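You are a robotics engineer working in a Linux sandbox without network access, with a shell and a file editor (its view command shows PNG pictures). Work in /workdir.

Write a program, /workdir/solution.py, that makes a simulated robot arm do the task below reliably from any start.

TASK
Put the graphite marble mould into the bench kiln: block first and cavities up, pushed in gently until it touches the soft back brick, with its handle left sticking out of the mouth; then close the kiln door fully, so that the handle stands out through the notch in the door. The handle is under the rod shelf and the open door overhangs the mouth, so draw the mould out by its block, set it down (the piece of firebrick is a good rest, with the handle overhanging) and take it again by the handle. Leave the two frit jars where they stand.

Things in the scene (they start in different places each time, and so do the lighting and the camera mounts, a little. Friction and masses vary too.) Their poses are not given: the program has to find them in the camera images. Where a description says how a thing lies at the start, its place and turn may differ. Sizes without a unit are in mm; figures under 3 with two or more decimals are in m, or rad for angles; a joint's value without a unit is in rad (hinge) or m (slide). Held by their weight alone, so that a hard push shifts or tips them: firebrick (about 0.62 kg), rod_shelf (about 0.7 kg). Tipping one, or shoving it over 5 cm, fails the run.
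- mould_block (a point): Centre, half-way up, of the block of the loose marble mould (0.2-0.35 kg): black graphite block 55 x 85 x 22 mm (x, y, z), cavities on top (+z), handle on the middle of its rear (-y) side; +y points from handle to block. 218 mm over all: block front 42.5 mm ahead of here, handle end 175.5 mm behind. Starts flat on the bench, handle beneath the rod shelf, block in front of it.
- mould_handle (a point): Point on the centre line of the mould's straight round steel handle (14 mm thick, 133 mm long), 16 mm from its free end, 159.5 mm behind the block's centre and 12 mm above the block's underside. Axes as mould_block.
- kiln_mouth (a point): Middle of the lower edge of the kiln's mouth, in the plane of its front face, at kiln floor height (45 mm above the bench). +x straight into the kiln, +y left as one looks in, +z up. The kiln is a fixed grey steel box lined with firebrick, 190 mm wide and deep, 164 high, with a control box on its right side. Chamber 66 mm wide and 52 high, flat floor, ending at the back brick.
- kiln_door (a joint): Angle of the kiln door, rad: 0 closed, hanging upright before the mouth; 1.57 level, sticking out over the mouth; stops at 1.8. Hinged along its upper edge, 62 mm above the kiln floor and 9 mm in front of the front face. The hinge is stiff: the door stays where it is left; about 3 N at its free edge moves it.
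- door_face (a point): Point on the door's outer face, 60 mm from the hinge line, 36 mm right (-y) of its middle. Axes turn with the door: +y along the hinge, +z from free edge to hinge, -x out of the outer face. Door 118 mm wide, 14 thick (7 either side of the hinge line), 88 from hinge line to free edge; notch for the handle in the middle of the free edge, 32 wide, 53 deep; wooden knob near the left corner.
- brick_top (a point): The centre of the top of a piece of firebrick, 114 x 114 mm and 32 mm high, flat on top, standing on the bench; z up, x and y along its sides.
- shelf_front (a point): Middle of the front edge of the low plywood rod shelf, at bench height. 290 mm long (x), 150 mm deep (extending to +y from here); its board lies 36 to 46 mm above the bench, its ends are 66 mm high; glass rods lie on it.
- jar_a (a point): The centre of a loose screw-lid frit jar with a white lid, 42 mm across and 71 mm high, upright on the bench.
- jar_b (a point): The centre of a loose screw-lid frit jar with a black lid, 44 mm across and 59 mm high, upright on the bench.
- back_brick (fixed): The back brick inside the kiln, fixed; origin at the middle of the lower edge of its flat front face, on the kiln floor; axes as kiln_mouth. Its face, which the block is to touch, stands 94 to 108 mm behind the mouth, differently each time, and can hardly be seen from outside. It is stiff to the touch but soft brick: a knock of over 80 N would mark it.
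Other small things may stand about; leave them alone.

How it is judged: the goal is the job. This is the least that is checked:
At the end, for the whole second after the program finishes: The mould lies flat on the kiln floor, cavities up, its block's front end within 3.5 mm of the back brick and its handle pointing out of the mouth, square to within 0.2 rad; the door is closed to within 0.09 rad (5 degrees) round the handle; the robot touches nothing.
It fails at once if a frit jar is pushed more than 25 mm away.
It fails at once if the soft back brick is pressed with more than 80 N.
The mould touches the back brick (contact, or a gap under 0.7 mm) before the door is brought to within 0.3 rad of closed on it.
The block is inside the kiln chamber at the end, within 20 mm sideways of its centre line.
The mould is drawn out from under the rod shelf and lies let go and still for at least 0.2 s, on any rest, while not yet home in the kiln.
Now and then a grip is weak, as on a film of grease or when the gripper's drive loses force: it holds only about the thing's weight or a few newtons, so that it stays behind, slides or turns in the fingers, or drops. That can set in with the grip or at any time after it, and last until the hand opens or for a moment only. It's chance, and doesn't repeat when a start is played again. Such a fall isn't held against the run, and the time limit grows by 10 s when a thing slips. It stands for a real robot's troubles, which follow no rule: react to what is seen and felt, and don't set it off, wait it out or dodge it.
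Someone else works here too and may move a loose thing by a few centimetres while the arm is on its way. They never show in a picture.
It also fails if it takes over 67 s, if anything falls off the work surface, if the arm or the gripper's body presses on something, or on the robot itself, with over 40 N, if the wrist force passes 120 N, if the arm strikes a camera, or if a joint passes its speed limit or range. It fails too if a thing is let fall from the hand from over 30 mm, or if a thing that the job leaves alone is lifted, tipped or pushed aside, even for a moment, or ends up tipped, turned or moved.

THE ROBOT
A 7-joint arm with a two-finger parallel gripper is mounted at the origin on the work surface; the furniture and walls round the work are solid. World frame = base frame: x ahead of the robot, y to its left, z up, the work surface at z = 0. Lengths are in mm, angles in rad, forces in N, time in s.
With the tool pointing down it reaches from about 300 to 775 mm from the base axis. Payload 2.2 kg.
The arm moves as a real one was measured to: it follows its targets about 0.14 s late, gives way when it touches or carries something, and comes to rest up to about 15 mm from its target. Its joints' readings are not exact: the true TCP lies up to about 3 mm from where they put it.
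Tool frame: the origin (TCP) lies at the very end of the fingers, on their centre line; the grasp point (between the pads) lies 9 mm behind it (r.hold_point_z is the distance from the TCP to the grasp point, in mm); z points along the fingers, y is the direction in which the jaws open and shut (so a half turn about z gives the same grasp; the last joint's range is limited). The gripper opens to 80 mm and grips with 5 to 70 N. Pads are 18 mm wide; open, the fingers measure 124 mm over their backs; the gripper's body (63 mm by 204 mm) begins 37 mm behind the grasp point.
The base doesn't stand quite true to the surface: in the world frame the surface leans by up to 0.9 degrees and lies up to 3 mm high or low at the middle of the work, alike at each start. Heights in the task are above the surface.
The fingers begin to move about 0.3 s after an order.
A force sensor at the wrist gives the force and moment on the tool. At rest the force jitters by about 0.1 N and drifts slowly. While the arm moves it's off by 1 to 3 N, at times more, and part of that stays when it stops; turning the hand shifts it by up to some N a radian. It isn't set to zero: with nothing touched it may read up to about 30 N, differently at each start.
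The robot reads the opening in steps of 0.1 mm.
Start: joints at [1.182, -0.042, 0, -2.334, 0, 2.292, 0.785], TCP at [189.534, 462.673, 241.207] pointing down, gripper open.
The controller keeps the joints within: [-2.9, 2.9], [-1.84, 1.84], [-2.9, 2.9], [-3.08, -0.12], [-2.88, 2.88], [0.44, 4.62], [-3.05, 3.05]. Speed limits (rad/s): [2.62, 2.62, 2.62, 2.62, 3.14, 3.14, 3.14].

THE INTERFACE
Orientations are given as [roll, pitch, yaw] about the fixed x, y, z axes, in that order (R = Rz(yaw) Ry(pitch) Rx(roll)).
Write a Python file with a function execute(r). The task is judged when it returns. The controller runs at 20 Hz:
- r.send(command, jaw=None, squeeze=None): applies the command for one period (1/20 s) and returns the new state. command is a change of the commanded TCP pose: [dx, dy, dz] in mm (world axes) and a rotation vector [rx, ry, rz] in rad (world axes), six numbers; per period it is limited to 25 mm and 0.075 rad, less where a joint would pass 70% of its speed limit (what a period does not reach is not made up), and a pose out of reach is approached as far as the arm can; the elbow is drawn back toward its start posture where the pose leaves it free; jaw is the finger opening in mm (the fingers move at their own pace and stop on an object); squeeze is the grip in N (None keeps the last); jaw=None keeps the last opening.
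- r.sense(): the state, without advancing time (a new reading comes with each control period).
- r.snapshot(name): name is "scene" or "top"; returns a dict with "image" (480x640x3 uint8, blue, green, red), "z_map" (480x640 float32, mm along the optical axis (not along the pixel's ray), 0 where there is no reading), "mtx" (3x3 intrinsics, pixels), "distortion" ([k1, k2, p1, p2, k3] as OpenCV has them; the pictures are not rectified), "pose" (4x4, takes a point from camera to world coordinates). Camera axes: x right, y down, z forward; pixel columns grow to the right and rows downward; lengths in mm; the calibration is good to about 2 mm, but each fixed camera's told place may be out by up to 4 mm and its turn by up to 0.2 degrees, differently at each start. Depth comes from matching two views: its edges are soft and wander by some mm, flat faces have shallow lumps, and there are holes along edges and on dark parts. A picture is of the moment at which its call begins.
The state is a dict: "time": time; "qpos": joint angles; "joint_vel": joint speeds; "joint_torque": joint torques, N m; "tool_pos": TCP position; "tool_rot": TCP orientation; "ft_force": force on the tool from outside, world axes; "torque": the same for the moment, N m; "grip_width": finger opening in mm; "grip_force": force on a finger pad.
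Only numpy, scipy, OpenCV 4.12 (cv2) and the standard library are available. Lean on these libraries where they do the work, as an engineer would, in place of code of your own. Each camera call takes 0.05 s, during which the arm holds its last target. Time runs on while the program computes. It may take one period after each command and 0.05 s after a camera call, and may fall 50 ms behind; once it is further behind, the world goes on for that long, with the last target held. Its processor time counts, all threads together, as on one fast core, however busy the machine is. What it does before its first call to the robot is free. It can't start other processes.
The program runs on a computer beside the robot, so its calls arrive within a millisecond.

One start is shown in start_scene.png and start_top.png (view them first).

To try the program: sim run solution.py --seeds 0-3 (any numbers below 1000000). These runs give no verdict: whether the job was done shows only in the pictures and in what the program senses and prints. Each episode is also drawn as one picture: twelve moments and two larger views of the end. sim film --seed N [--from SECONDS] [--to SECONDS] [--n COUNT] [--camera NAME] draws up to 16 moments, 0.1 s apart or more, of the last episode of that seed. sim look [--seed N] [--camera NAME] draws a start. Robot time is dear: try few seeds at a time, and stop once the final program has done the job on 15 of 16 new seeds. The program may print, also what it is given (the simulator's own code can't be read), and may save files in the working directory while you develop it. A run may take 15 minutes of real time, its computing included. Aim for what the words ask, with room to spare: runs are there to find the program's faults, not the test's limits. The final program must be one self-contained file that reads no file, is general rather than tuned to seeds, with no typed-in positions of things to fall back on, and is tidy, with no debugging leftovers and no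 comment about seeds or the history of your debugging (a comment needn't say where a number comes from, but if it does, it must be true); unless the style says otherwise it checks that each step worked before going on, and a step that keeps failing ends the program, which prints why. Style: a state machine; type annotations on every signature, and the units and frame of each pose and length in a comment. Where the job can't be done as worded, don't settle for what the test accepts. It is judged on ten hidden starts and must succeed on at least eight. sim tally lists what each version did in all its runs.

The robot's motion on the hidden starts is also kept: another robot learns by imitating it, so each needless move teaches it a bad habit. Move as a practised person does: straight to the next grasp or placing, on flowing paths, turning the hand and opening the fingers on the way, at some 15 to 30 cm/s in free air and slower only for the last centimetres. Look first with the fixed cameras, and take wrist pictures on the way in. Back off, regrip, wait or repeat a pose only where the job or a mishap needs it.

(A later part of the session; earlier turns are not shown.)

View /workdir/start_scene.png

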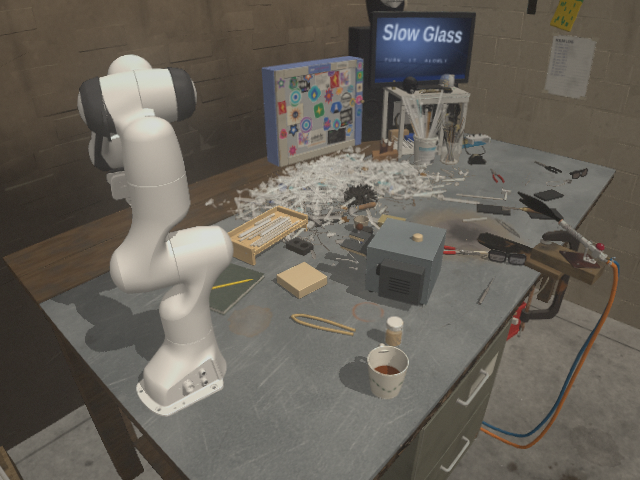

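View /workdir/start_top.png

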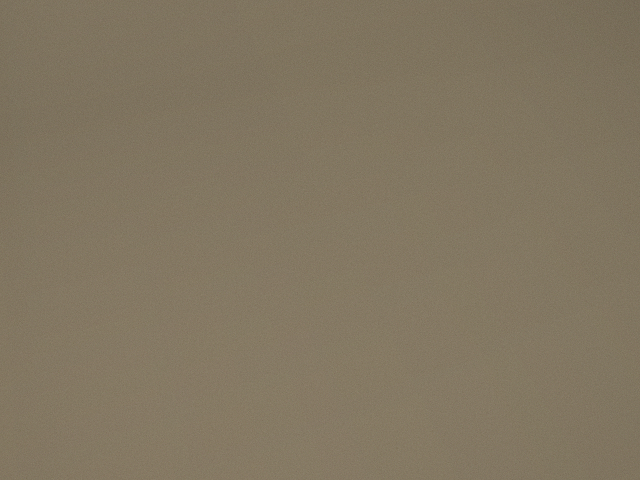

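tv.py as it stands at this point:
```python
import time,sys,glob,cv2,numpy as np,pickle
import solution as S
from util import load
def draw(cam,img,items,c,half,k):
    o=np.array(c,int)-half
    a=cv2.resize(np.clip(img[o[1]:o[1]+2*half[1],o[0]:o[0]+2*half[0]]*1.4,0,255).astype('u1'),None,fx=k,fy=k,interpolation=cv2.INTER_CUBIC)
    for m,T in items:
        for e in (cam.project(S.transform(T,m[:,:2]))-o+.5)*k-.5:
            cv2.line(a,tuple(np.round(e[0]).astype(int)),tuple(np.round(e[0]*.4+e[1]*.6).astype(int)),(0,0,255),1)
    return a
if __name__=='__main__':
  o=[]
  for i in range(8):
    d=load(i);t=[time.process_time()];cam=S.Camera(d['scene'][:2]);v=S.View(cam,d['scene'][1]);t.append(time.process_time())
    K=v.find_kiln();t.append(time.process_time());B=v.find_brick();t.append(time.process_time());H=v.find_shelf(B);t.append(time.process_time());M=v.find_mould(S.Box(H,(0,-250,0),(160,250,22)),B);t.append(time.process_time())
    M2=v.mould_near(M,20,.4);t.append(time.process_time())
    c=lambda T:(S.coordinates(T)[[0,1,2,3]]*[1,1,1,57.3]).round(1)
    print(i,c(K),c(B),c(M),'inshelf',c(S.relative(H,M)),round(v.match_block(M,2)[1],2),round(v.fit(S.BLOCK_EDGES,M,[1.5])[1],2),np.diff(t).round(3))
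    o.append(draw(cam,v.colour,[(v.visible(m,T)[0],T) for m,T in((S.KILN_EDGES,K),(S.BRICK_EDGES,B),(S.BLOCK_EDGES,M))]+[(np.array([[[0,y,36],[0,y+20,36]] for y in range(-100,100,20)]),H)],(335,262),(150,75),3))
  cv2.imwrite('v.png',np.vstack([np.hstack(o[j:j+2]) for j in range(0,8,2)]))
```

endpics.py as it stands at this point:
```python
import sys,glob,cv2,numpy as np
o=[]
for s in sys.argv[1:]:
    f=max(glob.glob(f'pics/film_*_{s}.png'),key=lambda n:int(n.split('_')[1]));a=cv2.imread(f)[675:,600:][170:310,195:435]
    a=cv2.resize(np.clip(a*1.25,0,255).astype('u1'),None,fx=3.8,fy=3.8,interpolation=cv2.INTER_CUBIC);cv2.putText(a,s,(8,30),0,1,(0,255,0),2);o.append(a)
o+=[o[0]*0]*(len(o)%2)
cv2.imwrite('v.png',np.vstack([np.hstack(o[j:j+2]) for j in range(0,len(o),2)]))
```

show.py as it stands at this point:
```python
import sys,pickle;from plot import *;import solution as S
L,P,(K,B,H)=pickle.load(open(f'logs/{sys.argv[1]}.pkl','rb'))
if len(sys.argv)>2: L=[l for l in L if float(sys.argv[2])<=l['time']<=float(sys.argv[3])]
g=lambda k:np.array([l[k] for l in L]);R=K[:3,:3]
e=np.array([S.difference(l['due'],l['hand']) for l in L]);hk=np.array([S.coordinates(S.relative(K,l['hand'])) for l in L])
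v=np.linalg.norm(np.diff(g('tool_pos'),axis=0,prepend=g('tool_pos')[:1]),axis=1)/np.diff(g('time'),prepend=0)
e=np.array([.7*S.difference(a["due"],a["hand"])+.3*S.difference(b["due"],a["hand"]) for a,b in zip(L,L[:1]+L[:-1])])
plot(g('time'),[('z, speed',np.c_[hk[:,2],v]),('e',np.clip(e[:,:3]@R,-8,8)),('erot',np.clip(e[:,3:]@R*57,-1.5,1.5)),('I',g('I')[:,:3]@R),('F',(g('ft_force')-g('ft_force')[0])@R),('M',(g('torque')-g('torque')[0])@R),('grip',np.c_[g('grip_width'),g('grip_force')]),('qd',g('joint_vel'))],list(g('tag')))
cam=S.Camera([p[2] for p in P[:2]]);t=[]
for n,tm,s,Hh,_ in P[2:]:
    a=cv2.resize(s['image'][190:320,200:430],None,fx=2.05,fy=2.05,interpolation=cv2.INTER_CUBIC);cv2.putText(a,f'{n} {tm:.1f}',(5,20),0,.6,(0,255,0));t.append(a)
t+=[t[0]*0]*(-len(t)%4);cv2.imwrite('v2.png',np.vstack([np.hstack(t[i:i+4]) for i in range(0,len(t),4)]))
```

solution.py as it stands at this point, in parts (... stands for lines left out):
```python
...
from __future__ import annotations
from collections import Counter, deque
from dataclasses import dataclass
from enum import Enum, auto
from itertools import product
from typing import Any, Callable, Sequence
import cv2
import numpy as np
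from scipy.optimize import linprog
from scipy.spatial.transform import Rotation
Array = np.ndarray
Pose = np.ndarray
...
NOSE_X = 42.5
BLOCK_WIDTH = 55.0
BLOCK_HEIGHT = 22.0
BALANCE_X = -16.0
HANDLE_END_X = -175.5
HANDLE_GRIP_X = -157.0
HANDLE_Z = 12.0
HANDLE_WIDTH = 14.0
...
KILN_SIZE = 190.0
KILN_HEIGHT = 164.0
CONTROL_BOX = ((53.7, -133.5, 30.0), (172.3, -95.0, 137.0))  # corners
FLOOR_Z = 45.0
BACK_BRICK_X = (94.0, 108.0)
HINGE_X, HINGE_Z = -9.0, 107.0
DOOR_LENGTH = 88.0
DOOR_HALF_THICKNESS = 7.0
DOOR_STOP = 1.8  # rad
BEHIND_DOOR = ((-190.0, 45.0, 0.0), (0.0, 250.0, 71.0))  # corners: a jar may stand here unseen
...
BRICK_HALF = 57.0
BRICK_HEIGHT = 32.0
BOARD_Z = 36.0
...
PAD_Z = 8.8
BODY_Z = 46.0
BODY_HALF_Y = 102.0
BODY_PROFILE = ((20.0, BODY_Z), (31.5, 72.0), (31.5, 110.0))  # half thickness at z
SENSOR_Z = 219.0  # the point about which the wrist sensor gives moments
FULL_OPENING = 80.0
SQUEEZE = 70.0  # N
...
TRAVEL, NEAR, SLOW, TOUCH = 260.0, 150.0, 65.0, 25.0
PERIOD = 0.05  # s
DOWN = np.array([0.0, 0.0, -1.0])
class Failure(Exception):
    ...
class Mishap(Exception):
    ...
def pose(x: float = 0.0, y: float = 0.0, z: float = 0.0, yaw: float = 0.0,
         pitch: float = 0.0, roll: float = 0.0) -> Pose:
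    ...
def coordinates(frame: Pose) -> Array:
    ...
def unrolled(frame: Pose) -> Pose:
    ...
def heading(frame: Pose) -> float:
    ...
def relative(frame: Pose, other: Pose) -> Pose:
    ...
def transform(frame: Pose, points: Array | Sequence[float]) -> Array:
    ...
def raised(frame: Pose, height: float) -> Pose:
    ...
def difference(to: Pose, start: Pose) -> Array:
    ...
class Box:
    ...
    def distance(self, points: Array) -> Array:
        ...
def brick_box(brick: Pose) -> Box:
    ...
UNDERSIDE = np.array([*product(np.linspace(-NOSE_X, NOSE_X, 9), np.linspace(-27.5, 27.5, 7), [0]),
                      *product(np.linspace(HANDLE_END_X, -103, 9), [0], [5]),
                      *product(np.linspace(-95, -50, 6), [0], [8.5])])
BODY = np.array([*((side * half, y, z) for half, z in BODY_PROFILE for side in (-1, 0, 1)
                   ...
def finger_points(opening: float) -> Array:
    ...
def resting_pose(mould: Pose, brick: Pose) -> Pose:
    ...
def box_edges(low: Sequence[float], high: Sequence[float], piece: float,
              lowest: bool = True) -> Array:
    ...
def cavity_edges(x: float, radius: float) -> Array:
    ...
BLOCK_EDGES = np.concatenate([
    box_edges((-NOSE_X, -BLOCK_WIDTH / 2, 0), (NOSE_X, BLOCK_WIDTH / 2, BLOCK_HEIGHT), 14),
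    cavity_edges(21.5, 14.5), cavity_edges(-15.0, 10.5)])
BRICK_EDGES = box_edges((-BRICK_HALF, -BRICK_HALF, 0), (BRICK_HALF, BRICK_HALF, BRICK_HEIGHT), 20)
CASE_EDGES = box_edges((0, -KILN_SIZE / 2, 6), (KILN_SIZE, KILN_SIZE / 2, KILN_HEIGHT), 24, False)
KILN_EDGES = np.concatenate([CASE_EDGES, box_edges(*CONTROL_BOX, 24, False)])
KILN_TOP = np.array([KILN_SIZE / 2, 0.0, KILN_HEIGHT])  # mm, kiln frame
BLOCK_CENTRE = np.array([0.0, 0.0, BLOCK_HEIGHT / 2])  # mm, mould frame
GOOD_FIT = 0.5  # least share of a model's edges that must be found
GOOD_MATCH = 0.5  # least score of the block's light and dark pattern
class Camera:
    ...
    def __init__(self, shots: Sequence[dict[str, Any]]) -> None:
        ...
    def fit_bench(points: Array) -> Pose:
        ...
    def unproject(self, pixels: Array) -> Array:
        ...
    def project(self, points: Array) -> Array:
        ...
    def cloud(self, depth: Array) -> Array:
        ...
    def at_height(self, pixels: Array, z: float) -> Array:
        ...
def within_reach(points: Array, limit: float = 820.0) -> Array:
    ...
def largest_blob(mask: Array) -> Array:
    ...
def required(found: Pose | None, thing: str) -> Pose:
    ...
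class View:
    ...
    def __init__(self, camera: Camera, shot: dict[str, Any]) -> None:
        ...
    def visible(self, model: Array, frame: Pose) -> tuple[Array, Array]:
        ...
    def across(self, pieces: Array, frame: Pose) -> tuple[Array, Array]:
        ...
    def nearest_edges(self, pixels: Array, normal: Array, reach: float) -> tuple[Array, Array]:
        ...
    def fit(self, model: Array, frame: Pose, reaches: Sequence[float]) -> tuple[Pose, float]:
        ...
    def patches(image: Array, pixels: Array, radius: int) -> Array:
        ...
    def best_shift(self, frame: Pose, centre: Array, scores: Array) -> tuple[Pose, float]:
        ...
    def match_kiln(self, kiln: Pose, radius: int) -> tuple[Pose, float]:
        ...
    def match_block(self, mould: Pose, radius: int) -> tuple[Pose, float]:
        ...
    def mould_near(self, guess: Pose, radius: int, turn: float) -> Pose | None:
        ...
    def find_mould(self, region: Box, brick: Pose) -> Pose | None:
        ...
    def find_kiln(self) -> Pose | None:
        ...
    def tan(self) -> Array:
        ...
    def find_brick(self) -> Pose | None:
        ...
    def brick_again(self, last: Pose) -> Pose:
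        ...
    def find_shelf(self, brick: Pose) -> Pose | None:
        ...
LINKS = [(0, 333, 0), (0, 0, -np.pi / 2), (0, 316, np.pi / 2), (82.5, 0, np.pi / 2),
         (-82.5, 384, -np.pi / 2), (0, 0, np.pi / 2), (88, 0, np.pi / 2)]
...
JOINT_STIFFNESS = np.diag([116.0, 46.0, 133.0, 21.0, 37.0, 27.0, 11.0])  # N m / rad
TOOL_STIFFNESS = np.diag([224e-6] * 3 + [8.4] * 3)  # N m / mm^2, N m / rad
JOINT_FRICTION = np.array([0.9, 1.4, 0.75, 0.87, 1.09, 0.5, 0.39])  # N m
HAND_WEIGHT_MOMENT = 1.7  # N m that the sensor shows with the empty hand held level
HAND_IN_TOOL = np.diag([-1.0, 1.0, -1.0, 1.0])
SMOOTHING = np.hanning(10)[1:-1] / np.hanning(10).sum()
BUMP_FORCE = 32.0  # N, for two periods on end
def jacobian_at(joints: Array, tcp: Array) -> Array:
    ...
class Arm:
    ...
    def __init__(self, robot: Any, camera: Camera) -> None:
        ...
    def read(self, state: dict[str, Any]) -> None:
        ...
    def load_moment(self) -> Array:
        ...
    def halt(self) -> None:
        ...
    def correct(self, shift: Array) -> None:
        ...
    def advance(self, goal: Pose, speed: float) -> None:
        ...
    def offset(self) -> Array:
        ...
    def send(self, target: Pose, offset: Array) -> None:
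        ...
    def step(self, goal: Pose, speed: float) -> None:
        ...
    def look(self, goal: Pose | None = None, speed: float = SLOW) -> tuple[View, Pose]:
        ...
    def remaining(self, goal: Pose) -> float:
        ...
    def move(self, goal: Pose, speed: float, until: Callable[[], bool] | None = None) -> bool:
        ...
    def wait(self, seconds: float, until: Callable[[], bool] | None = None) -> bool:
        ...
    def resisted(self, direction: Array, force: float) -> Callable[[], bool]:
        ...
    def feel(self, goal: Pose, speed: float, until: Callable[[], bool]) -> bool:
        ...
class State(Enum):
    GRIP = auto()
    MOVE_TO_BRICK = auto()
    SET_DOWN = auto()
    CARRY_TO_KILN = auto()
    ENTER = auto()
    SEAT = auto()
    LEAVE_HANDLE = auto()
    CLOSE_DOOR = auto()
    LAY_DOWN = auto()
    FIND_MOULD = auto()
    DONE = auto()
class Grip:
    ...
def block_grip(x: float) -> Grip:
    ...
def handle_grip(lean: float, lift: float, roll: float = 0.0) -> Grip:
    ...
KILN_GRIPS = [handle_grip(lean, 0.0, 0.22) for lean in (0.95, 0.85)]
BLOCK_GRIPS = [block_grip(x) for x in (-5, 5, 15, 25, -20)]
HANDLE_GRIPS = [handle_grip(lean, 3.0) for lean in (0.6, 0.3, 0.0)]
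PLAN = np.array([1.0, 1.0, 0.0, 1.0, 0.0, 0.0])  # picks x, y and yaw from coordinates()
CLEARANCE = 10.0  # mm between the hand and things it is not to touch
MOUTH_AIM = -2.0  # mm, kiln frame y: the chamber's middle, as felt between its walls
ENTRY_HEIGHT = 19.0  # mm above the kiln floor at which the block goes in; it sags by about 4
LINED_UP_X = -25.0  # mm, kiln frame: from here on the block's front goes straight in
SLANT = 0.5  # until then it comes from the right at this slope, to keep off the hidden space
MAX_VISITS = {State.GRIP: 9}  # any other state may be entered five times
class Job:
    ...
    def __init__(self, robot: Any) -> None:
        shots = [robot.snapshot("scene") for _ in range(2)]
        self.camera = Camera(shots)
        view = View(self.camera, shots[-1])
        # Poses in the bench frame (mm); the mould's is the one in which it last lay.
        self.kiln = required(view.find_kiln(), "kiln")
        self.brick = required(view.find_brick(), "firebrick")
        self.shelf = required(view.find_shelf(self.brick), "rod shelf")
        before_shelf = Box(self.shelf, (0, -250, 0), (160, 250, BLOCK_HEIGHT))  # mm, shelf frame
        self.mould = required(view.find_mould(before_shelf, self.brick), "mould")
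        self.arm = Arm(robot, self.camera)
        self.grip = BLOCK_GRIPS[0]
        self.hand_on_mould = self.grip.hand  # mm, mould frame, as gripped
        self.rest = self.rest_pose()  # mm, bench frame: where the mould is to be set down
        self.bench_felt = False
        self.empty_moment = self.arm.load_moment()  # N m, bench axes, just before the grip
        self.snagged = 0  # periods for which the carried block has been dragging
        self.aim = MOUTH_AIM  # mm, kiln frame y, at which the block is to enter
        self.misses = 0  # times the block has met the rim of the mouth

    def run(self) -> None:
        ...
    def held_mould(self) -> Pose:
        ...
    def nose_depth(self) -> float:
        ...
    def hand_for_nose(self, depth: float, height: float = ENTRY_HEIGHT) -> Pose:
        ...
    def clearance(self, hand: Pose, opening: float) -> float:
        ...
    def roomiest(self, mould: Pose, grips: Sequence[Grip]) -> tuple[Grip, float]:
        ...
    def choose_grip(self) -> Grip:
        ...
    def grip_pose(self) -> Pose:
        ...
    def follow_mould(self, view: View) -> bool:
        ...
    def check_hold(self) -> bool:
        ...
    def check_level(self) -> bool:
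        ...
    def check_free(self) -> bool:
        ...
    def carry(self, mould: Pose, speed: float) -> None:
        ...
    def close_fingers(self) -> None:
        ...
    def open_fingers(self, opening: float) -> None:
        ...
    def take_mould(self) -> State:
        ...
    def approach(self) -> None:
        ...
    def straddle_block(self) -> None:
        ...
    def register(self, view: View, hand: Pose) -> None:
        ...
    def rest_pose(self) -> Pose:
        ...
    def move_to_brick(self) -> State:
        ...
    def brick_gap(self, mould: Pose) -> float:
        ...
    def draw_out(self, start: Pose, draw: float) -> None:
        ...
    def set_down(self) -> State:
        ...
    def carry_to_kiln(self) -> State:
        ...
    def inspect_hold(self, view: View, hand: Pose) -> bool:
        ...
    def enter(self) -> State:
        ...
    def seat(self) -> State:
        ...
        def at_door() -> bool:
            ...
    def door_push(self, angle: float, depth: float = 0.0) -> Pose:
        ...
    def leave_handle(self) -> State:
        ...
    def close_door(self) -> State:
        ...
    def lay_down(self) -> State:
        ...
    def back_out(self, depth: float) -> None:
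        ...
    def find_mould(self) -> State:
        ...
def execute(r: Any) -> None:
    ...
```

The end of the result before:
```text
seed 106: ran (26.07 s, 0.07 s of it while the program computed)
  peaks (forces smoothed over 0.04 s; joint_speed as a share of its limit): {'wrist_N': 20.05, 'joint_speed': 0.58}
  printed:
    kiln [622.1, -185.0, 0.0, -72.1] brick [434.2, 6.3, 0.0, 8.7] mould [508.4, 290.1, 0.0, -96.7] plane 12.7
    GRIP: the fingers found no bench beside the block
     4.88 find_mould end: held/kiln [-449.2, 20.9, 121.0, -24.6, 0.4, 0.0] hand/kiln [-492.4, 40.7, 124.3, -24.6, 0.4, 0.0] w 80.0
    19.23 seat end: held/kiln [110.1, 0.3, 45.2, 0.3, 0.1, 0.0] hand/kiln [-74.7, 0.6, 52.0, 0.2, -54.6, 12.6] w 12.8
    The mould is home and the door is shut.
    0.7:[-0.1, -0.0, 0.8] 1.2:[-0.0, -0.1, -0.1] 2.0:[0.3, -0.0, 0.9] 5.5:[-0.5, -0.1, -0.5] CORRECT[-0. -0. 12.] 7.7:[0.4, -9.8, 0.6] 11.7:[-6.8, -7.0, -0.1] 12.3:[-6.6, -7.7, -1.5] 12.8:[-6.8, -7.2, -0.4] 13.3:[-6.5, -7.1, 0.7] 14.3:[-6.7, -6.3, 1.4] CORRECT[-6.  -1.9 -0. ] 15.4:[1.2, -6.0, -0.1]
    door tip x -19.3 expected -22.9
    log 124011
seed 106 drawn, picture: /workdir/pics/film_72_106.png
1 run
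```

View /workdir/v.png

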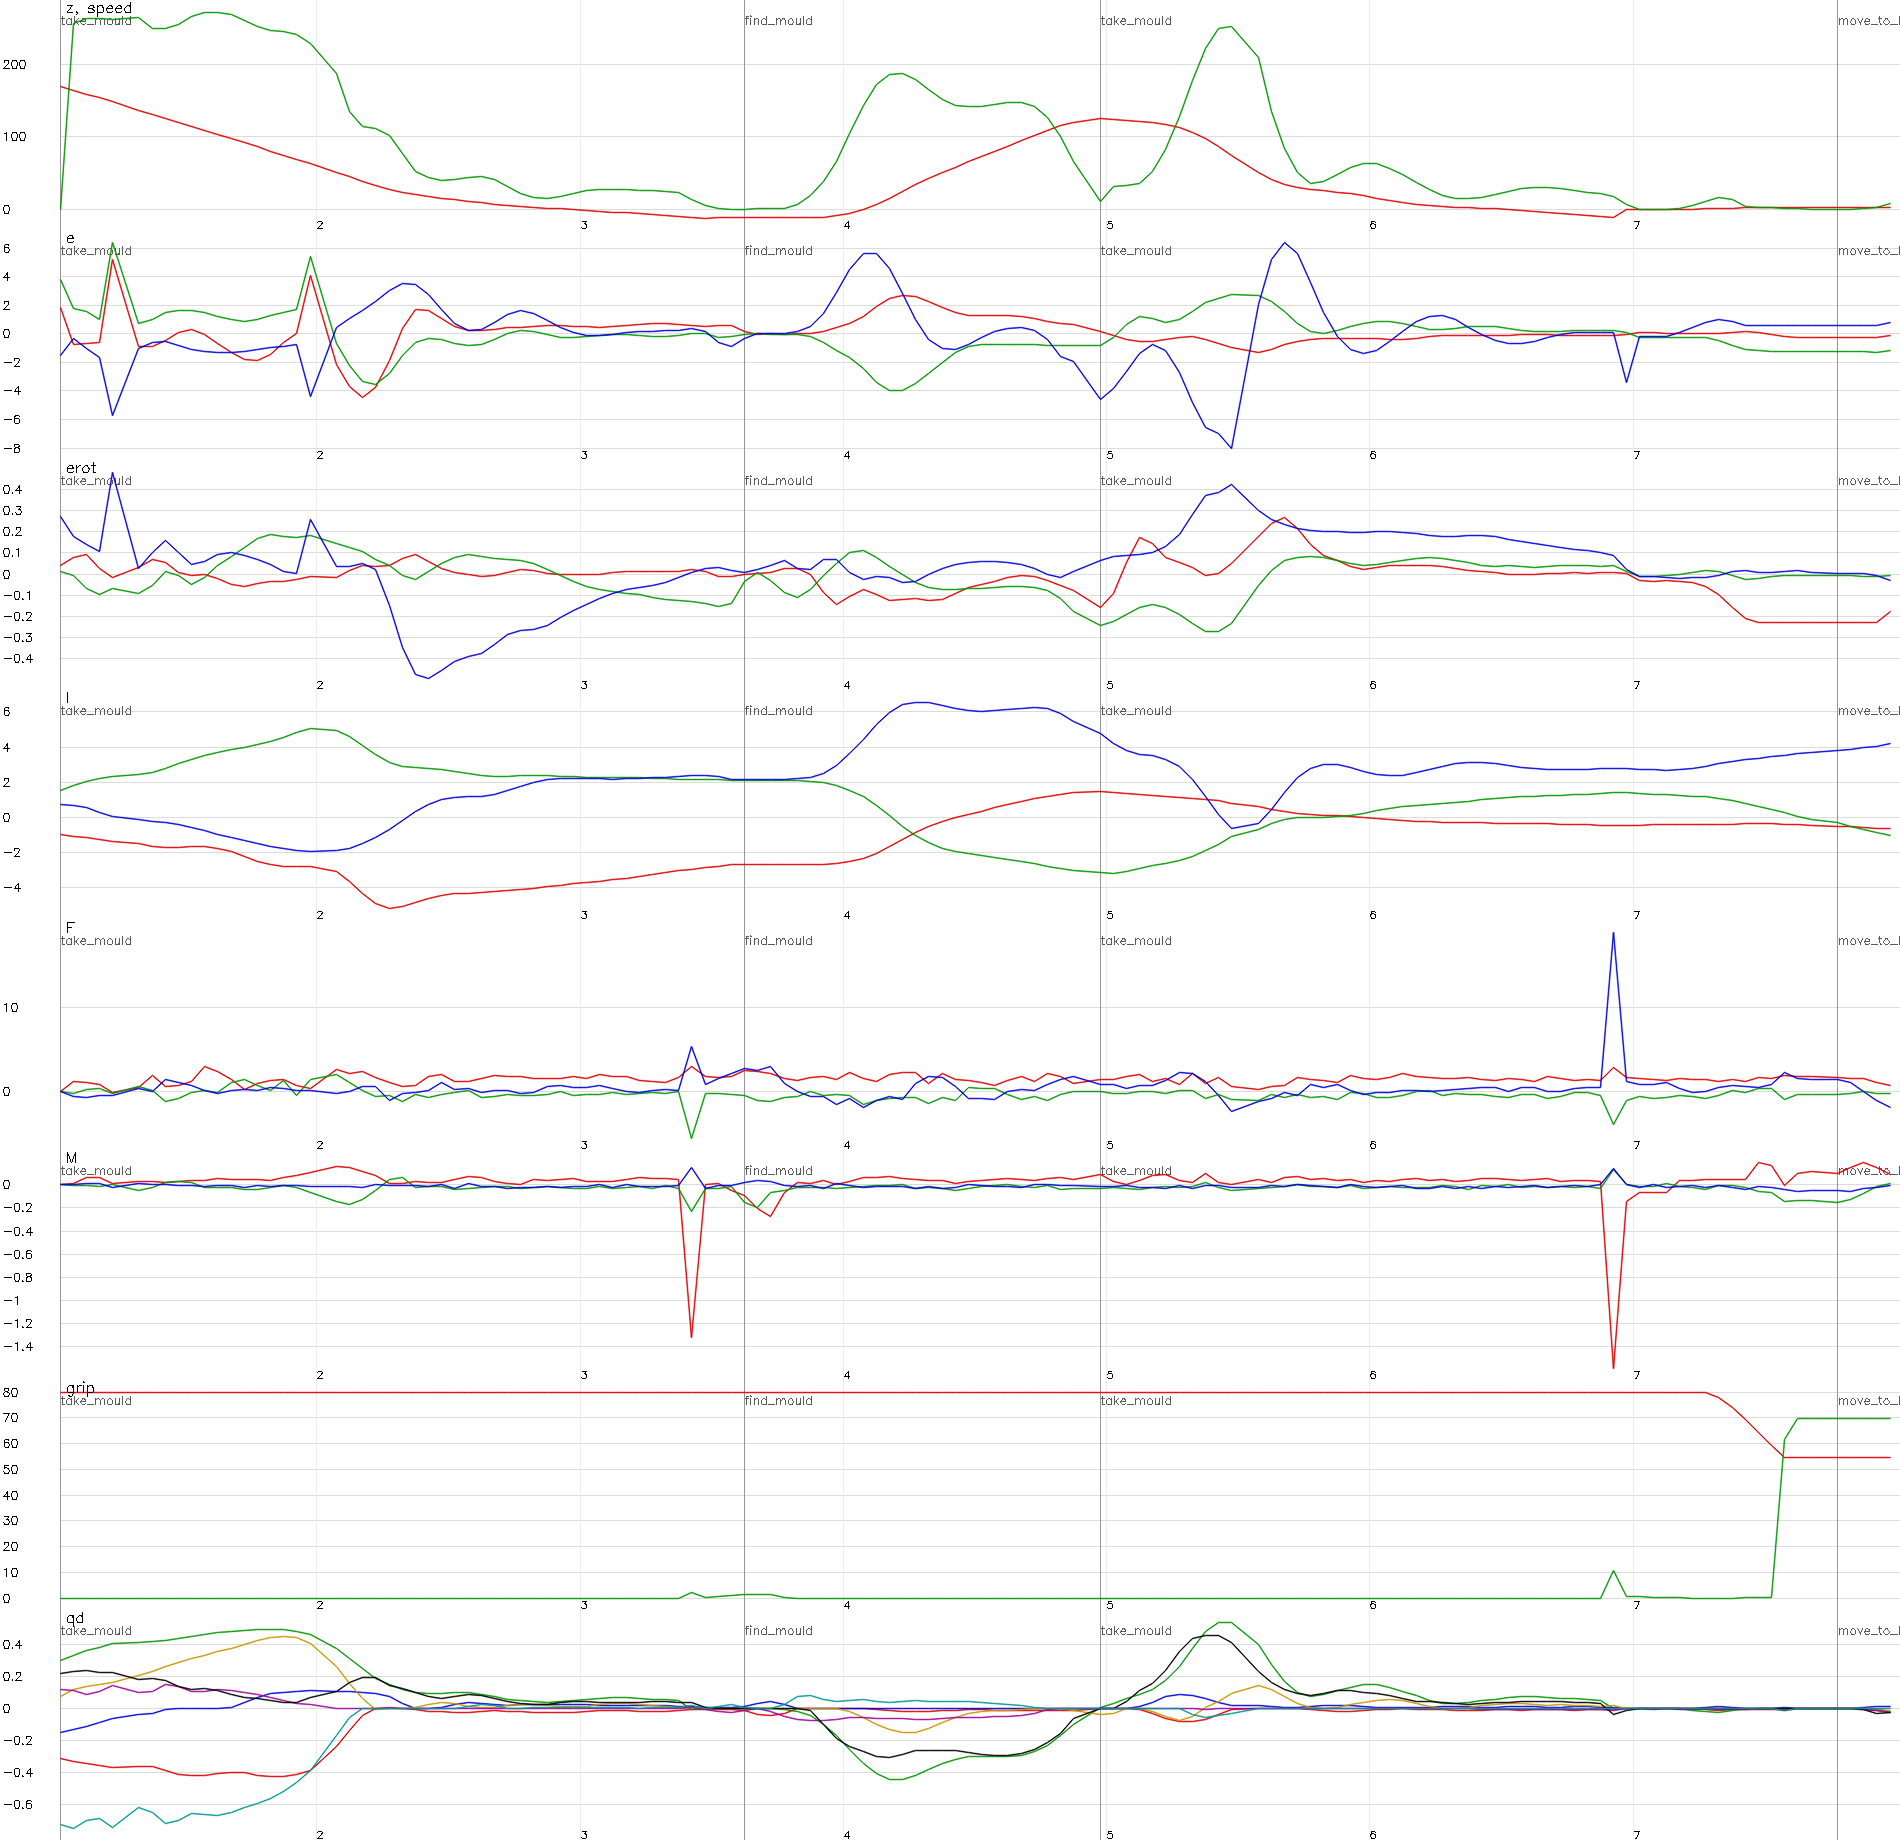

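```bash
cd /workdir && python3 - <<'E'
import pickle,glob,numpy as np,solution as S
np.set_printoptions(linewidth=200,suppress=True,precision=1)
for f in sorted(glob.glob('logs/*.pkl')):
    try: L,P,(K,B,H)=pickle.load(open(f,'rb'))
    except Exception as e: continue
    if 'bench' not in L[0]: continue
    b0=L[0]['bench']
    ch=[i for i in range(1,len(L)) if abs(L[i]['bench']-L[i-1]['bench']).max()>1e-6 and abs((L[i]['bench']-L[i-1]['bench'])[2,3])>5*abs((L[i]['bench']-L[i-1]['bench'])[0,3])]
    if not ch: continue
    p=np.array(L[ch[0]-1]['tool_pos']);zz=lambda x,y:b0[2,3]+b0[2,0]*x+b0[2,1]*y
    d=[l for l in L if l['tag']=='close_door'];tip=max(S.relative(K,l['hand'])[0,3] for l in d) if d else np.nan
    tot=(L[-1]['bench']-b0)[:3,3]@K[:3,:3]
    print(f[5:-4].rjust(8),'touch',p,'plane there',round(zz(*p[:2]),1),'at brick',round(zz(*B[:2,3]),1),'slope',(b0[2,:2]*57.3).round(2).tolist(),'total corr',-tot,'tip',round(tip,1))
E
python3 - <<'E'
import sys;sys.path.insert(0,'/workdir')
import os;os.chdir('/workdir')
from tv import *
o=[]
for i in range(32):
    b=S.Camera(load(i)['scene'][:2]).bench;o.append([b[2,3]+b[2,0]*480+b[2,1]*300,b[2,3]+b[2,0]*450+b[2,1]*60,b[2,0]*57.3,b[2,1]*57.3])
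o=np.array(o);print(o[:,0].round(1),o.mean(0),o.std(0))
E
```

```text
 1181324 touch [558.3 266.4   0.9] plane there 0.2 at brick -0.2 slope [-0.51, 0.42] total corr [ 0.  -5.  -0.6] tip -16.1
  124011 touch [508.5 294.5   1.2] plane there 13.2 at brick 11.8 slope [-0.12, 0.31] total corr [ 0.1 -6.3 12. ] tip -19.3
 1360147 touch [607.5 348.2   0.9] plane there -2.0 at brick -1.7 slope [-0.42, 0.21] total corr [-0.   3.2 -2.9] tip -16.6
 1396418 touch [483.  312.7   1.4] plane there 3.8 at brick 2.4 slope [-0.11, 0.26] total corr [0.  1.2 2.3] tip -22.3
 1460752 touch [503.6 356.1   1.4] plane there 5.8 at brick 5.0 slope [-0.22, 0.19] total corr [  0.1 -10.1   4.5] tip -18.5
 1649744 touch [482.4 343.1   1.5] plane there -1.8 at brick -3.0 slope [-0.27, 0.25] total corr [-0.1  4.4 -3.2] tip -14.4
  192557 touch [456.  328.8   1.6] plane there 7.3 at brick 4.9 slope [-0.14, 0.43] total corr [ 0.  -1.3  5.7] tip -19.4
   21541 touch [509.5 356.6   1.6] plane there 2.7 at brick 1.9 slope [-0.03, 0.17] total corr [0.  2.9 1.1] tip -20.9
  295737 touch [514.5 319.    1.2] plane there 2.9 at brick 2.9 slope [-0.34, 0.12] total corr [ 0.  -2.4  1.8] tip -18.6
  301359 touch [523.5 269.    1.1] plane there -1.1 at brick -1.3 slope [-0.18, 0.13] total corr [-1.   5.  -2.2] tip -18.2
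  349774 touch [445.6 316.4   1.4] plane there 1.0 at brick -0.2 slope [-0.21, 0.3] total corr [ -1.2 -15.6  -0.4] tip -17.2
  414111 touch [475.1 299.8   1.5] plane there 10.5 at brick 9.4 slope [-0.0, 0.27] total corr [-0.2 -1.4  9. ] tip -20.3
   48104 touch [481.9 325.2   1.4] plane there 5.4 at brick 3.9 slope [-0.16, 0.41] total corr [ 0.1 -5.1  4. ] tip -15.0
  545866 touch [460.6 348.4   1.6] plane there 3.0 at brick 1.9 slope [-0.21, 0.19] total corr [ 0.  -6.6  1.4] tip -19.0
  645574 touch [526.6 327.6   1.1] plane there 6.6 at brick 5.6 slope [-0.3, 0.37] total corr [ 0.1 -3.6  5.6] tip -21.6
  656367 touch [497.  347.4   1.5] plane there 5.8 at brick 4.5 slope [-0.07, 0.29] total corr [-0.2 -1.3  4.2] tip -16.7
  664806 touch [541.4 294.2   1.2] plane there 9.5 at brick 9.0 slope [-0.14, 0.19] total corr [-0.4 -3.   8.3] tip -19.8
  712787 touch [512.8 335.1   1.3] plane there 1.0 at brick 0.3 slope [-0.22, 0.25] total corr [ 0.  -3.  -0.3] tip -13.5
  979636 touch [533.  192.5   0.8] plane there -0.6 at brick -0.5 slope [-0.14, 0.1] total corr [-2.2 -5.2 -1.4] tip -20.8
[ 6.7  7.1  5.2 -2.   5.7  3.1  9.6  0.8  2.6  5.5 10.5 -0.2 -2.  -0.9
  4.8  5.2  6.4 -2.   4.6  1.4  3.7 13.6  2.7  0.3 -3.4  3.   1.   0.6
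  1.2  8.4  4.9 -1.2] [ 3.35063738  2.41507444 -0.18263716  0.2461953 ] [3.95124945 3.75747403 0.11669913 0.10692562]
```

```bash
cd /workdir && cat > e4.py <<'E'
exec(open('ed.py').read())
rep('''        self.arm = Arm(robot, self.camera)
''','''        self.arm = Arm(robot, self.camera)
        # Until the fingers have felt the bench, world z = 0 is nearer to it than the camera's fit.
        self.arm.correct(-DOWN * (self.camera.bench @ self.brick)[2, 3])
''')
save()
E
python3 e4.py; awk 'length>100{print FILENAME": "FNR}' solution.py; md5sum solution.py; sim run solution.py --seeds 106 | grep -v drawn
```

```text
c233944098ec60a5c24488d82addbc57  solution.py
seed 106: ran (22.13 s, 0.08 s of it while the program computed)
  peaks (forces smoothed over 0.04 s; joint_speed as a share of its limit): {'wrist_N': 20.4, 'joint_speed': 0.58}
  printed:
    The mould is home and the door is shut.
1 run
```

```bash
cd /workdir && sim run solution.py --seeds 200-203 | grep -v drawn; python3 endpics.py 200 201 202 203; sim tally | tail -1
```

View /workdir/v.png

```text
seed 200: ran (21.47 s, 0.12 s of it while the program computed)
  peaks (forces smoothed over 0.04 s; joint_speed as a share of its limit): {'wrist_N': 18.67, 'joint_speed': 0.47}
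  printed:
    The mould is home and the door is shut.
seed 201: ran (29.28 s, 0.28 s of it while the program computed)
  peaks (forces smoothed over 0.04 s; joint_speed as a share of its limit): {'wrist_N': 20.94, 'joint_speed': 0.56}
  printed:
    CARRY_TO_KILN: the handle turned in the fingers
    CARRY_TO_KILN: the handle turned in the fingers
    The mould is home and the door is shut.
seed 202: ran (21.77 s, 0.12 s of it while the program computed)
  peaks (forces smoothed over 0.04 s; joint_speed as a share of its limit): {'wrist_N': 15.96, 'joint_speed': 0.59}
  printed:
    The mould is home and the door is shut.
seed 203: ran (21.84 s, 0.09 s of it while the program computed)
  peaks (forces smoothed over 0.04 s; joint_speed as a share of its limit): {'wrist_N': 19.92, 'joint_speed': 0.58}
  printed:
    The mould is home and the door is shut.
4 run
version 27, solution.py as it stands: 5 runs, on seeds 106,200-203; peak wrist force 21 N, highest fall 0 mm, largest shift of a thing to be left alone 0 mm
```

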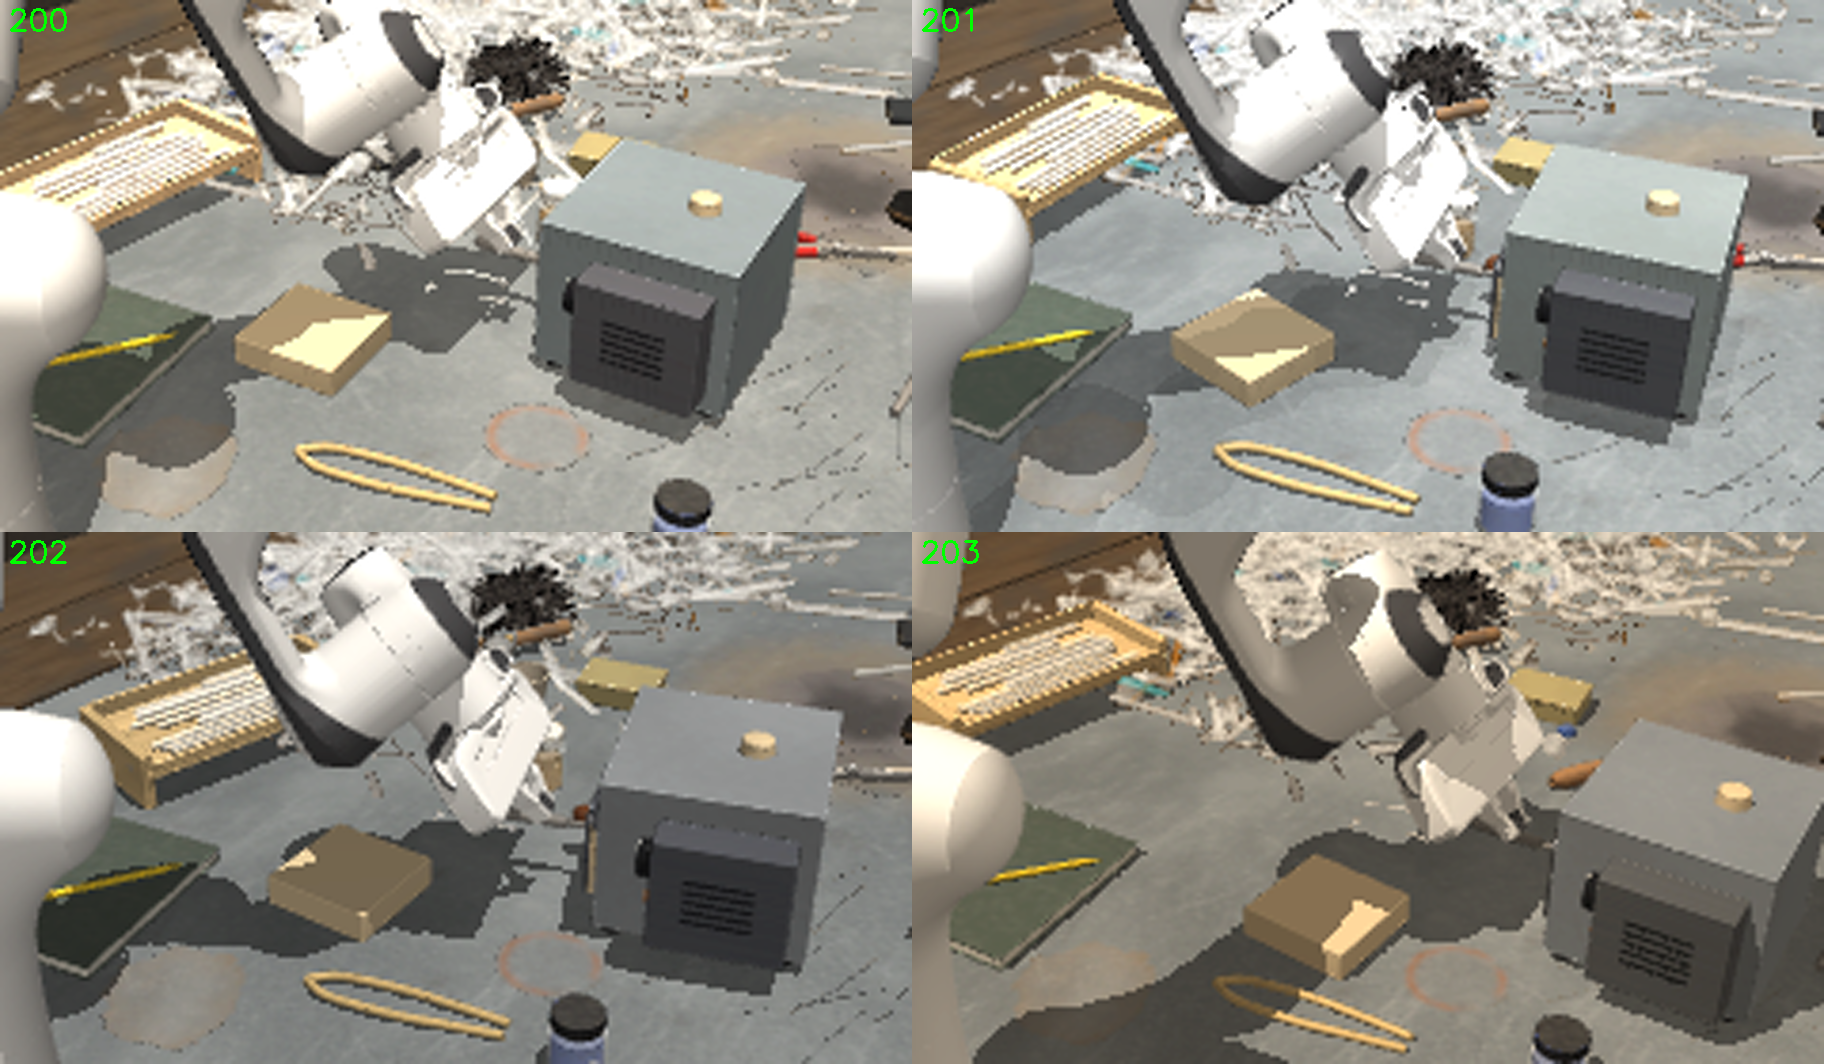

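```bash
cd /workdir && sim film --seed 201 --from 9.5 --to 18.5 --n 16; cp $(ls -t pics/part_*_201.png | head -1) v3.png; cat solution.py harness.txt > dev.py; sim run dev.py --seeds 201 | tee out.txt; k=$(grep -o 'log [0-9]*' out.txt | cut -d' ' -f2); python3 show.py $k 8 16
```

View /workdir/v.png

```text
picture: /workdir/pics/part_3_201.png
seed 201: ran (21.7 s, 0.05 s of it while the program computed)
  peaks (forces smoothed over 0.04 s; joint_speed as a share of its limit): {'wrist_N': 21.62, 'joint_speed': 0.56}
  printed:
    kiln [651.2, -113.5, 0.0, -69.4] brick [426.9, 45.5, 0.0, 86.6] mould [533.4, 334.8, 0.0, -84.5] plane -1.0
    14.95 seat end: held/kiln [101.6, -0.6, 43.5, 0.3, 0.3, -0.0] hand/kiln [-93.3, -0.6, 51.9, 0.2, -60.3, 12.5] w 12.8
    The mould is home and the door is shut.
    CORRECT[ 0.   0.  -1.8] 0.7:[-0.0, -0.0, -0.3] 1.2:[0.0, 0.0, -0.2] 1.8:[0.0, -0.0, 0.0] 2.0:[-0.5, 0.5, 1.9] CORRECT[ 0.   0.  -0.9] 3.8:[-0.7, 2.5, 2.3] 7.7:[3.6, 5.8, 0.7] 8.2:[3.4, 5.6, 0.7] 8.8:[3.4, 5.6, 0.6] 9.3:[3.4, 5.6, 0.8] 10.3:[3.2, 5.6, 1.4] CORRECT[5.3 2.  0. ] 11.4:[7.2, -20.2, -2.9]
    door tip x -20.2 expected -22.9
    log 180761
seed 201 drawn, picture: /workdir/pics/film_78_201.png
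1 run
```

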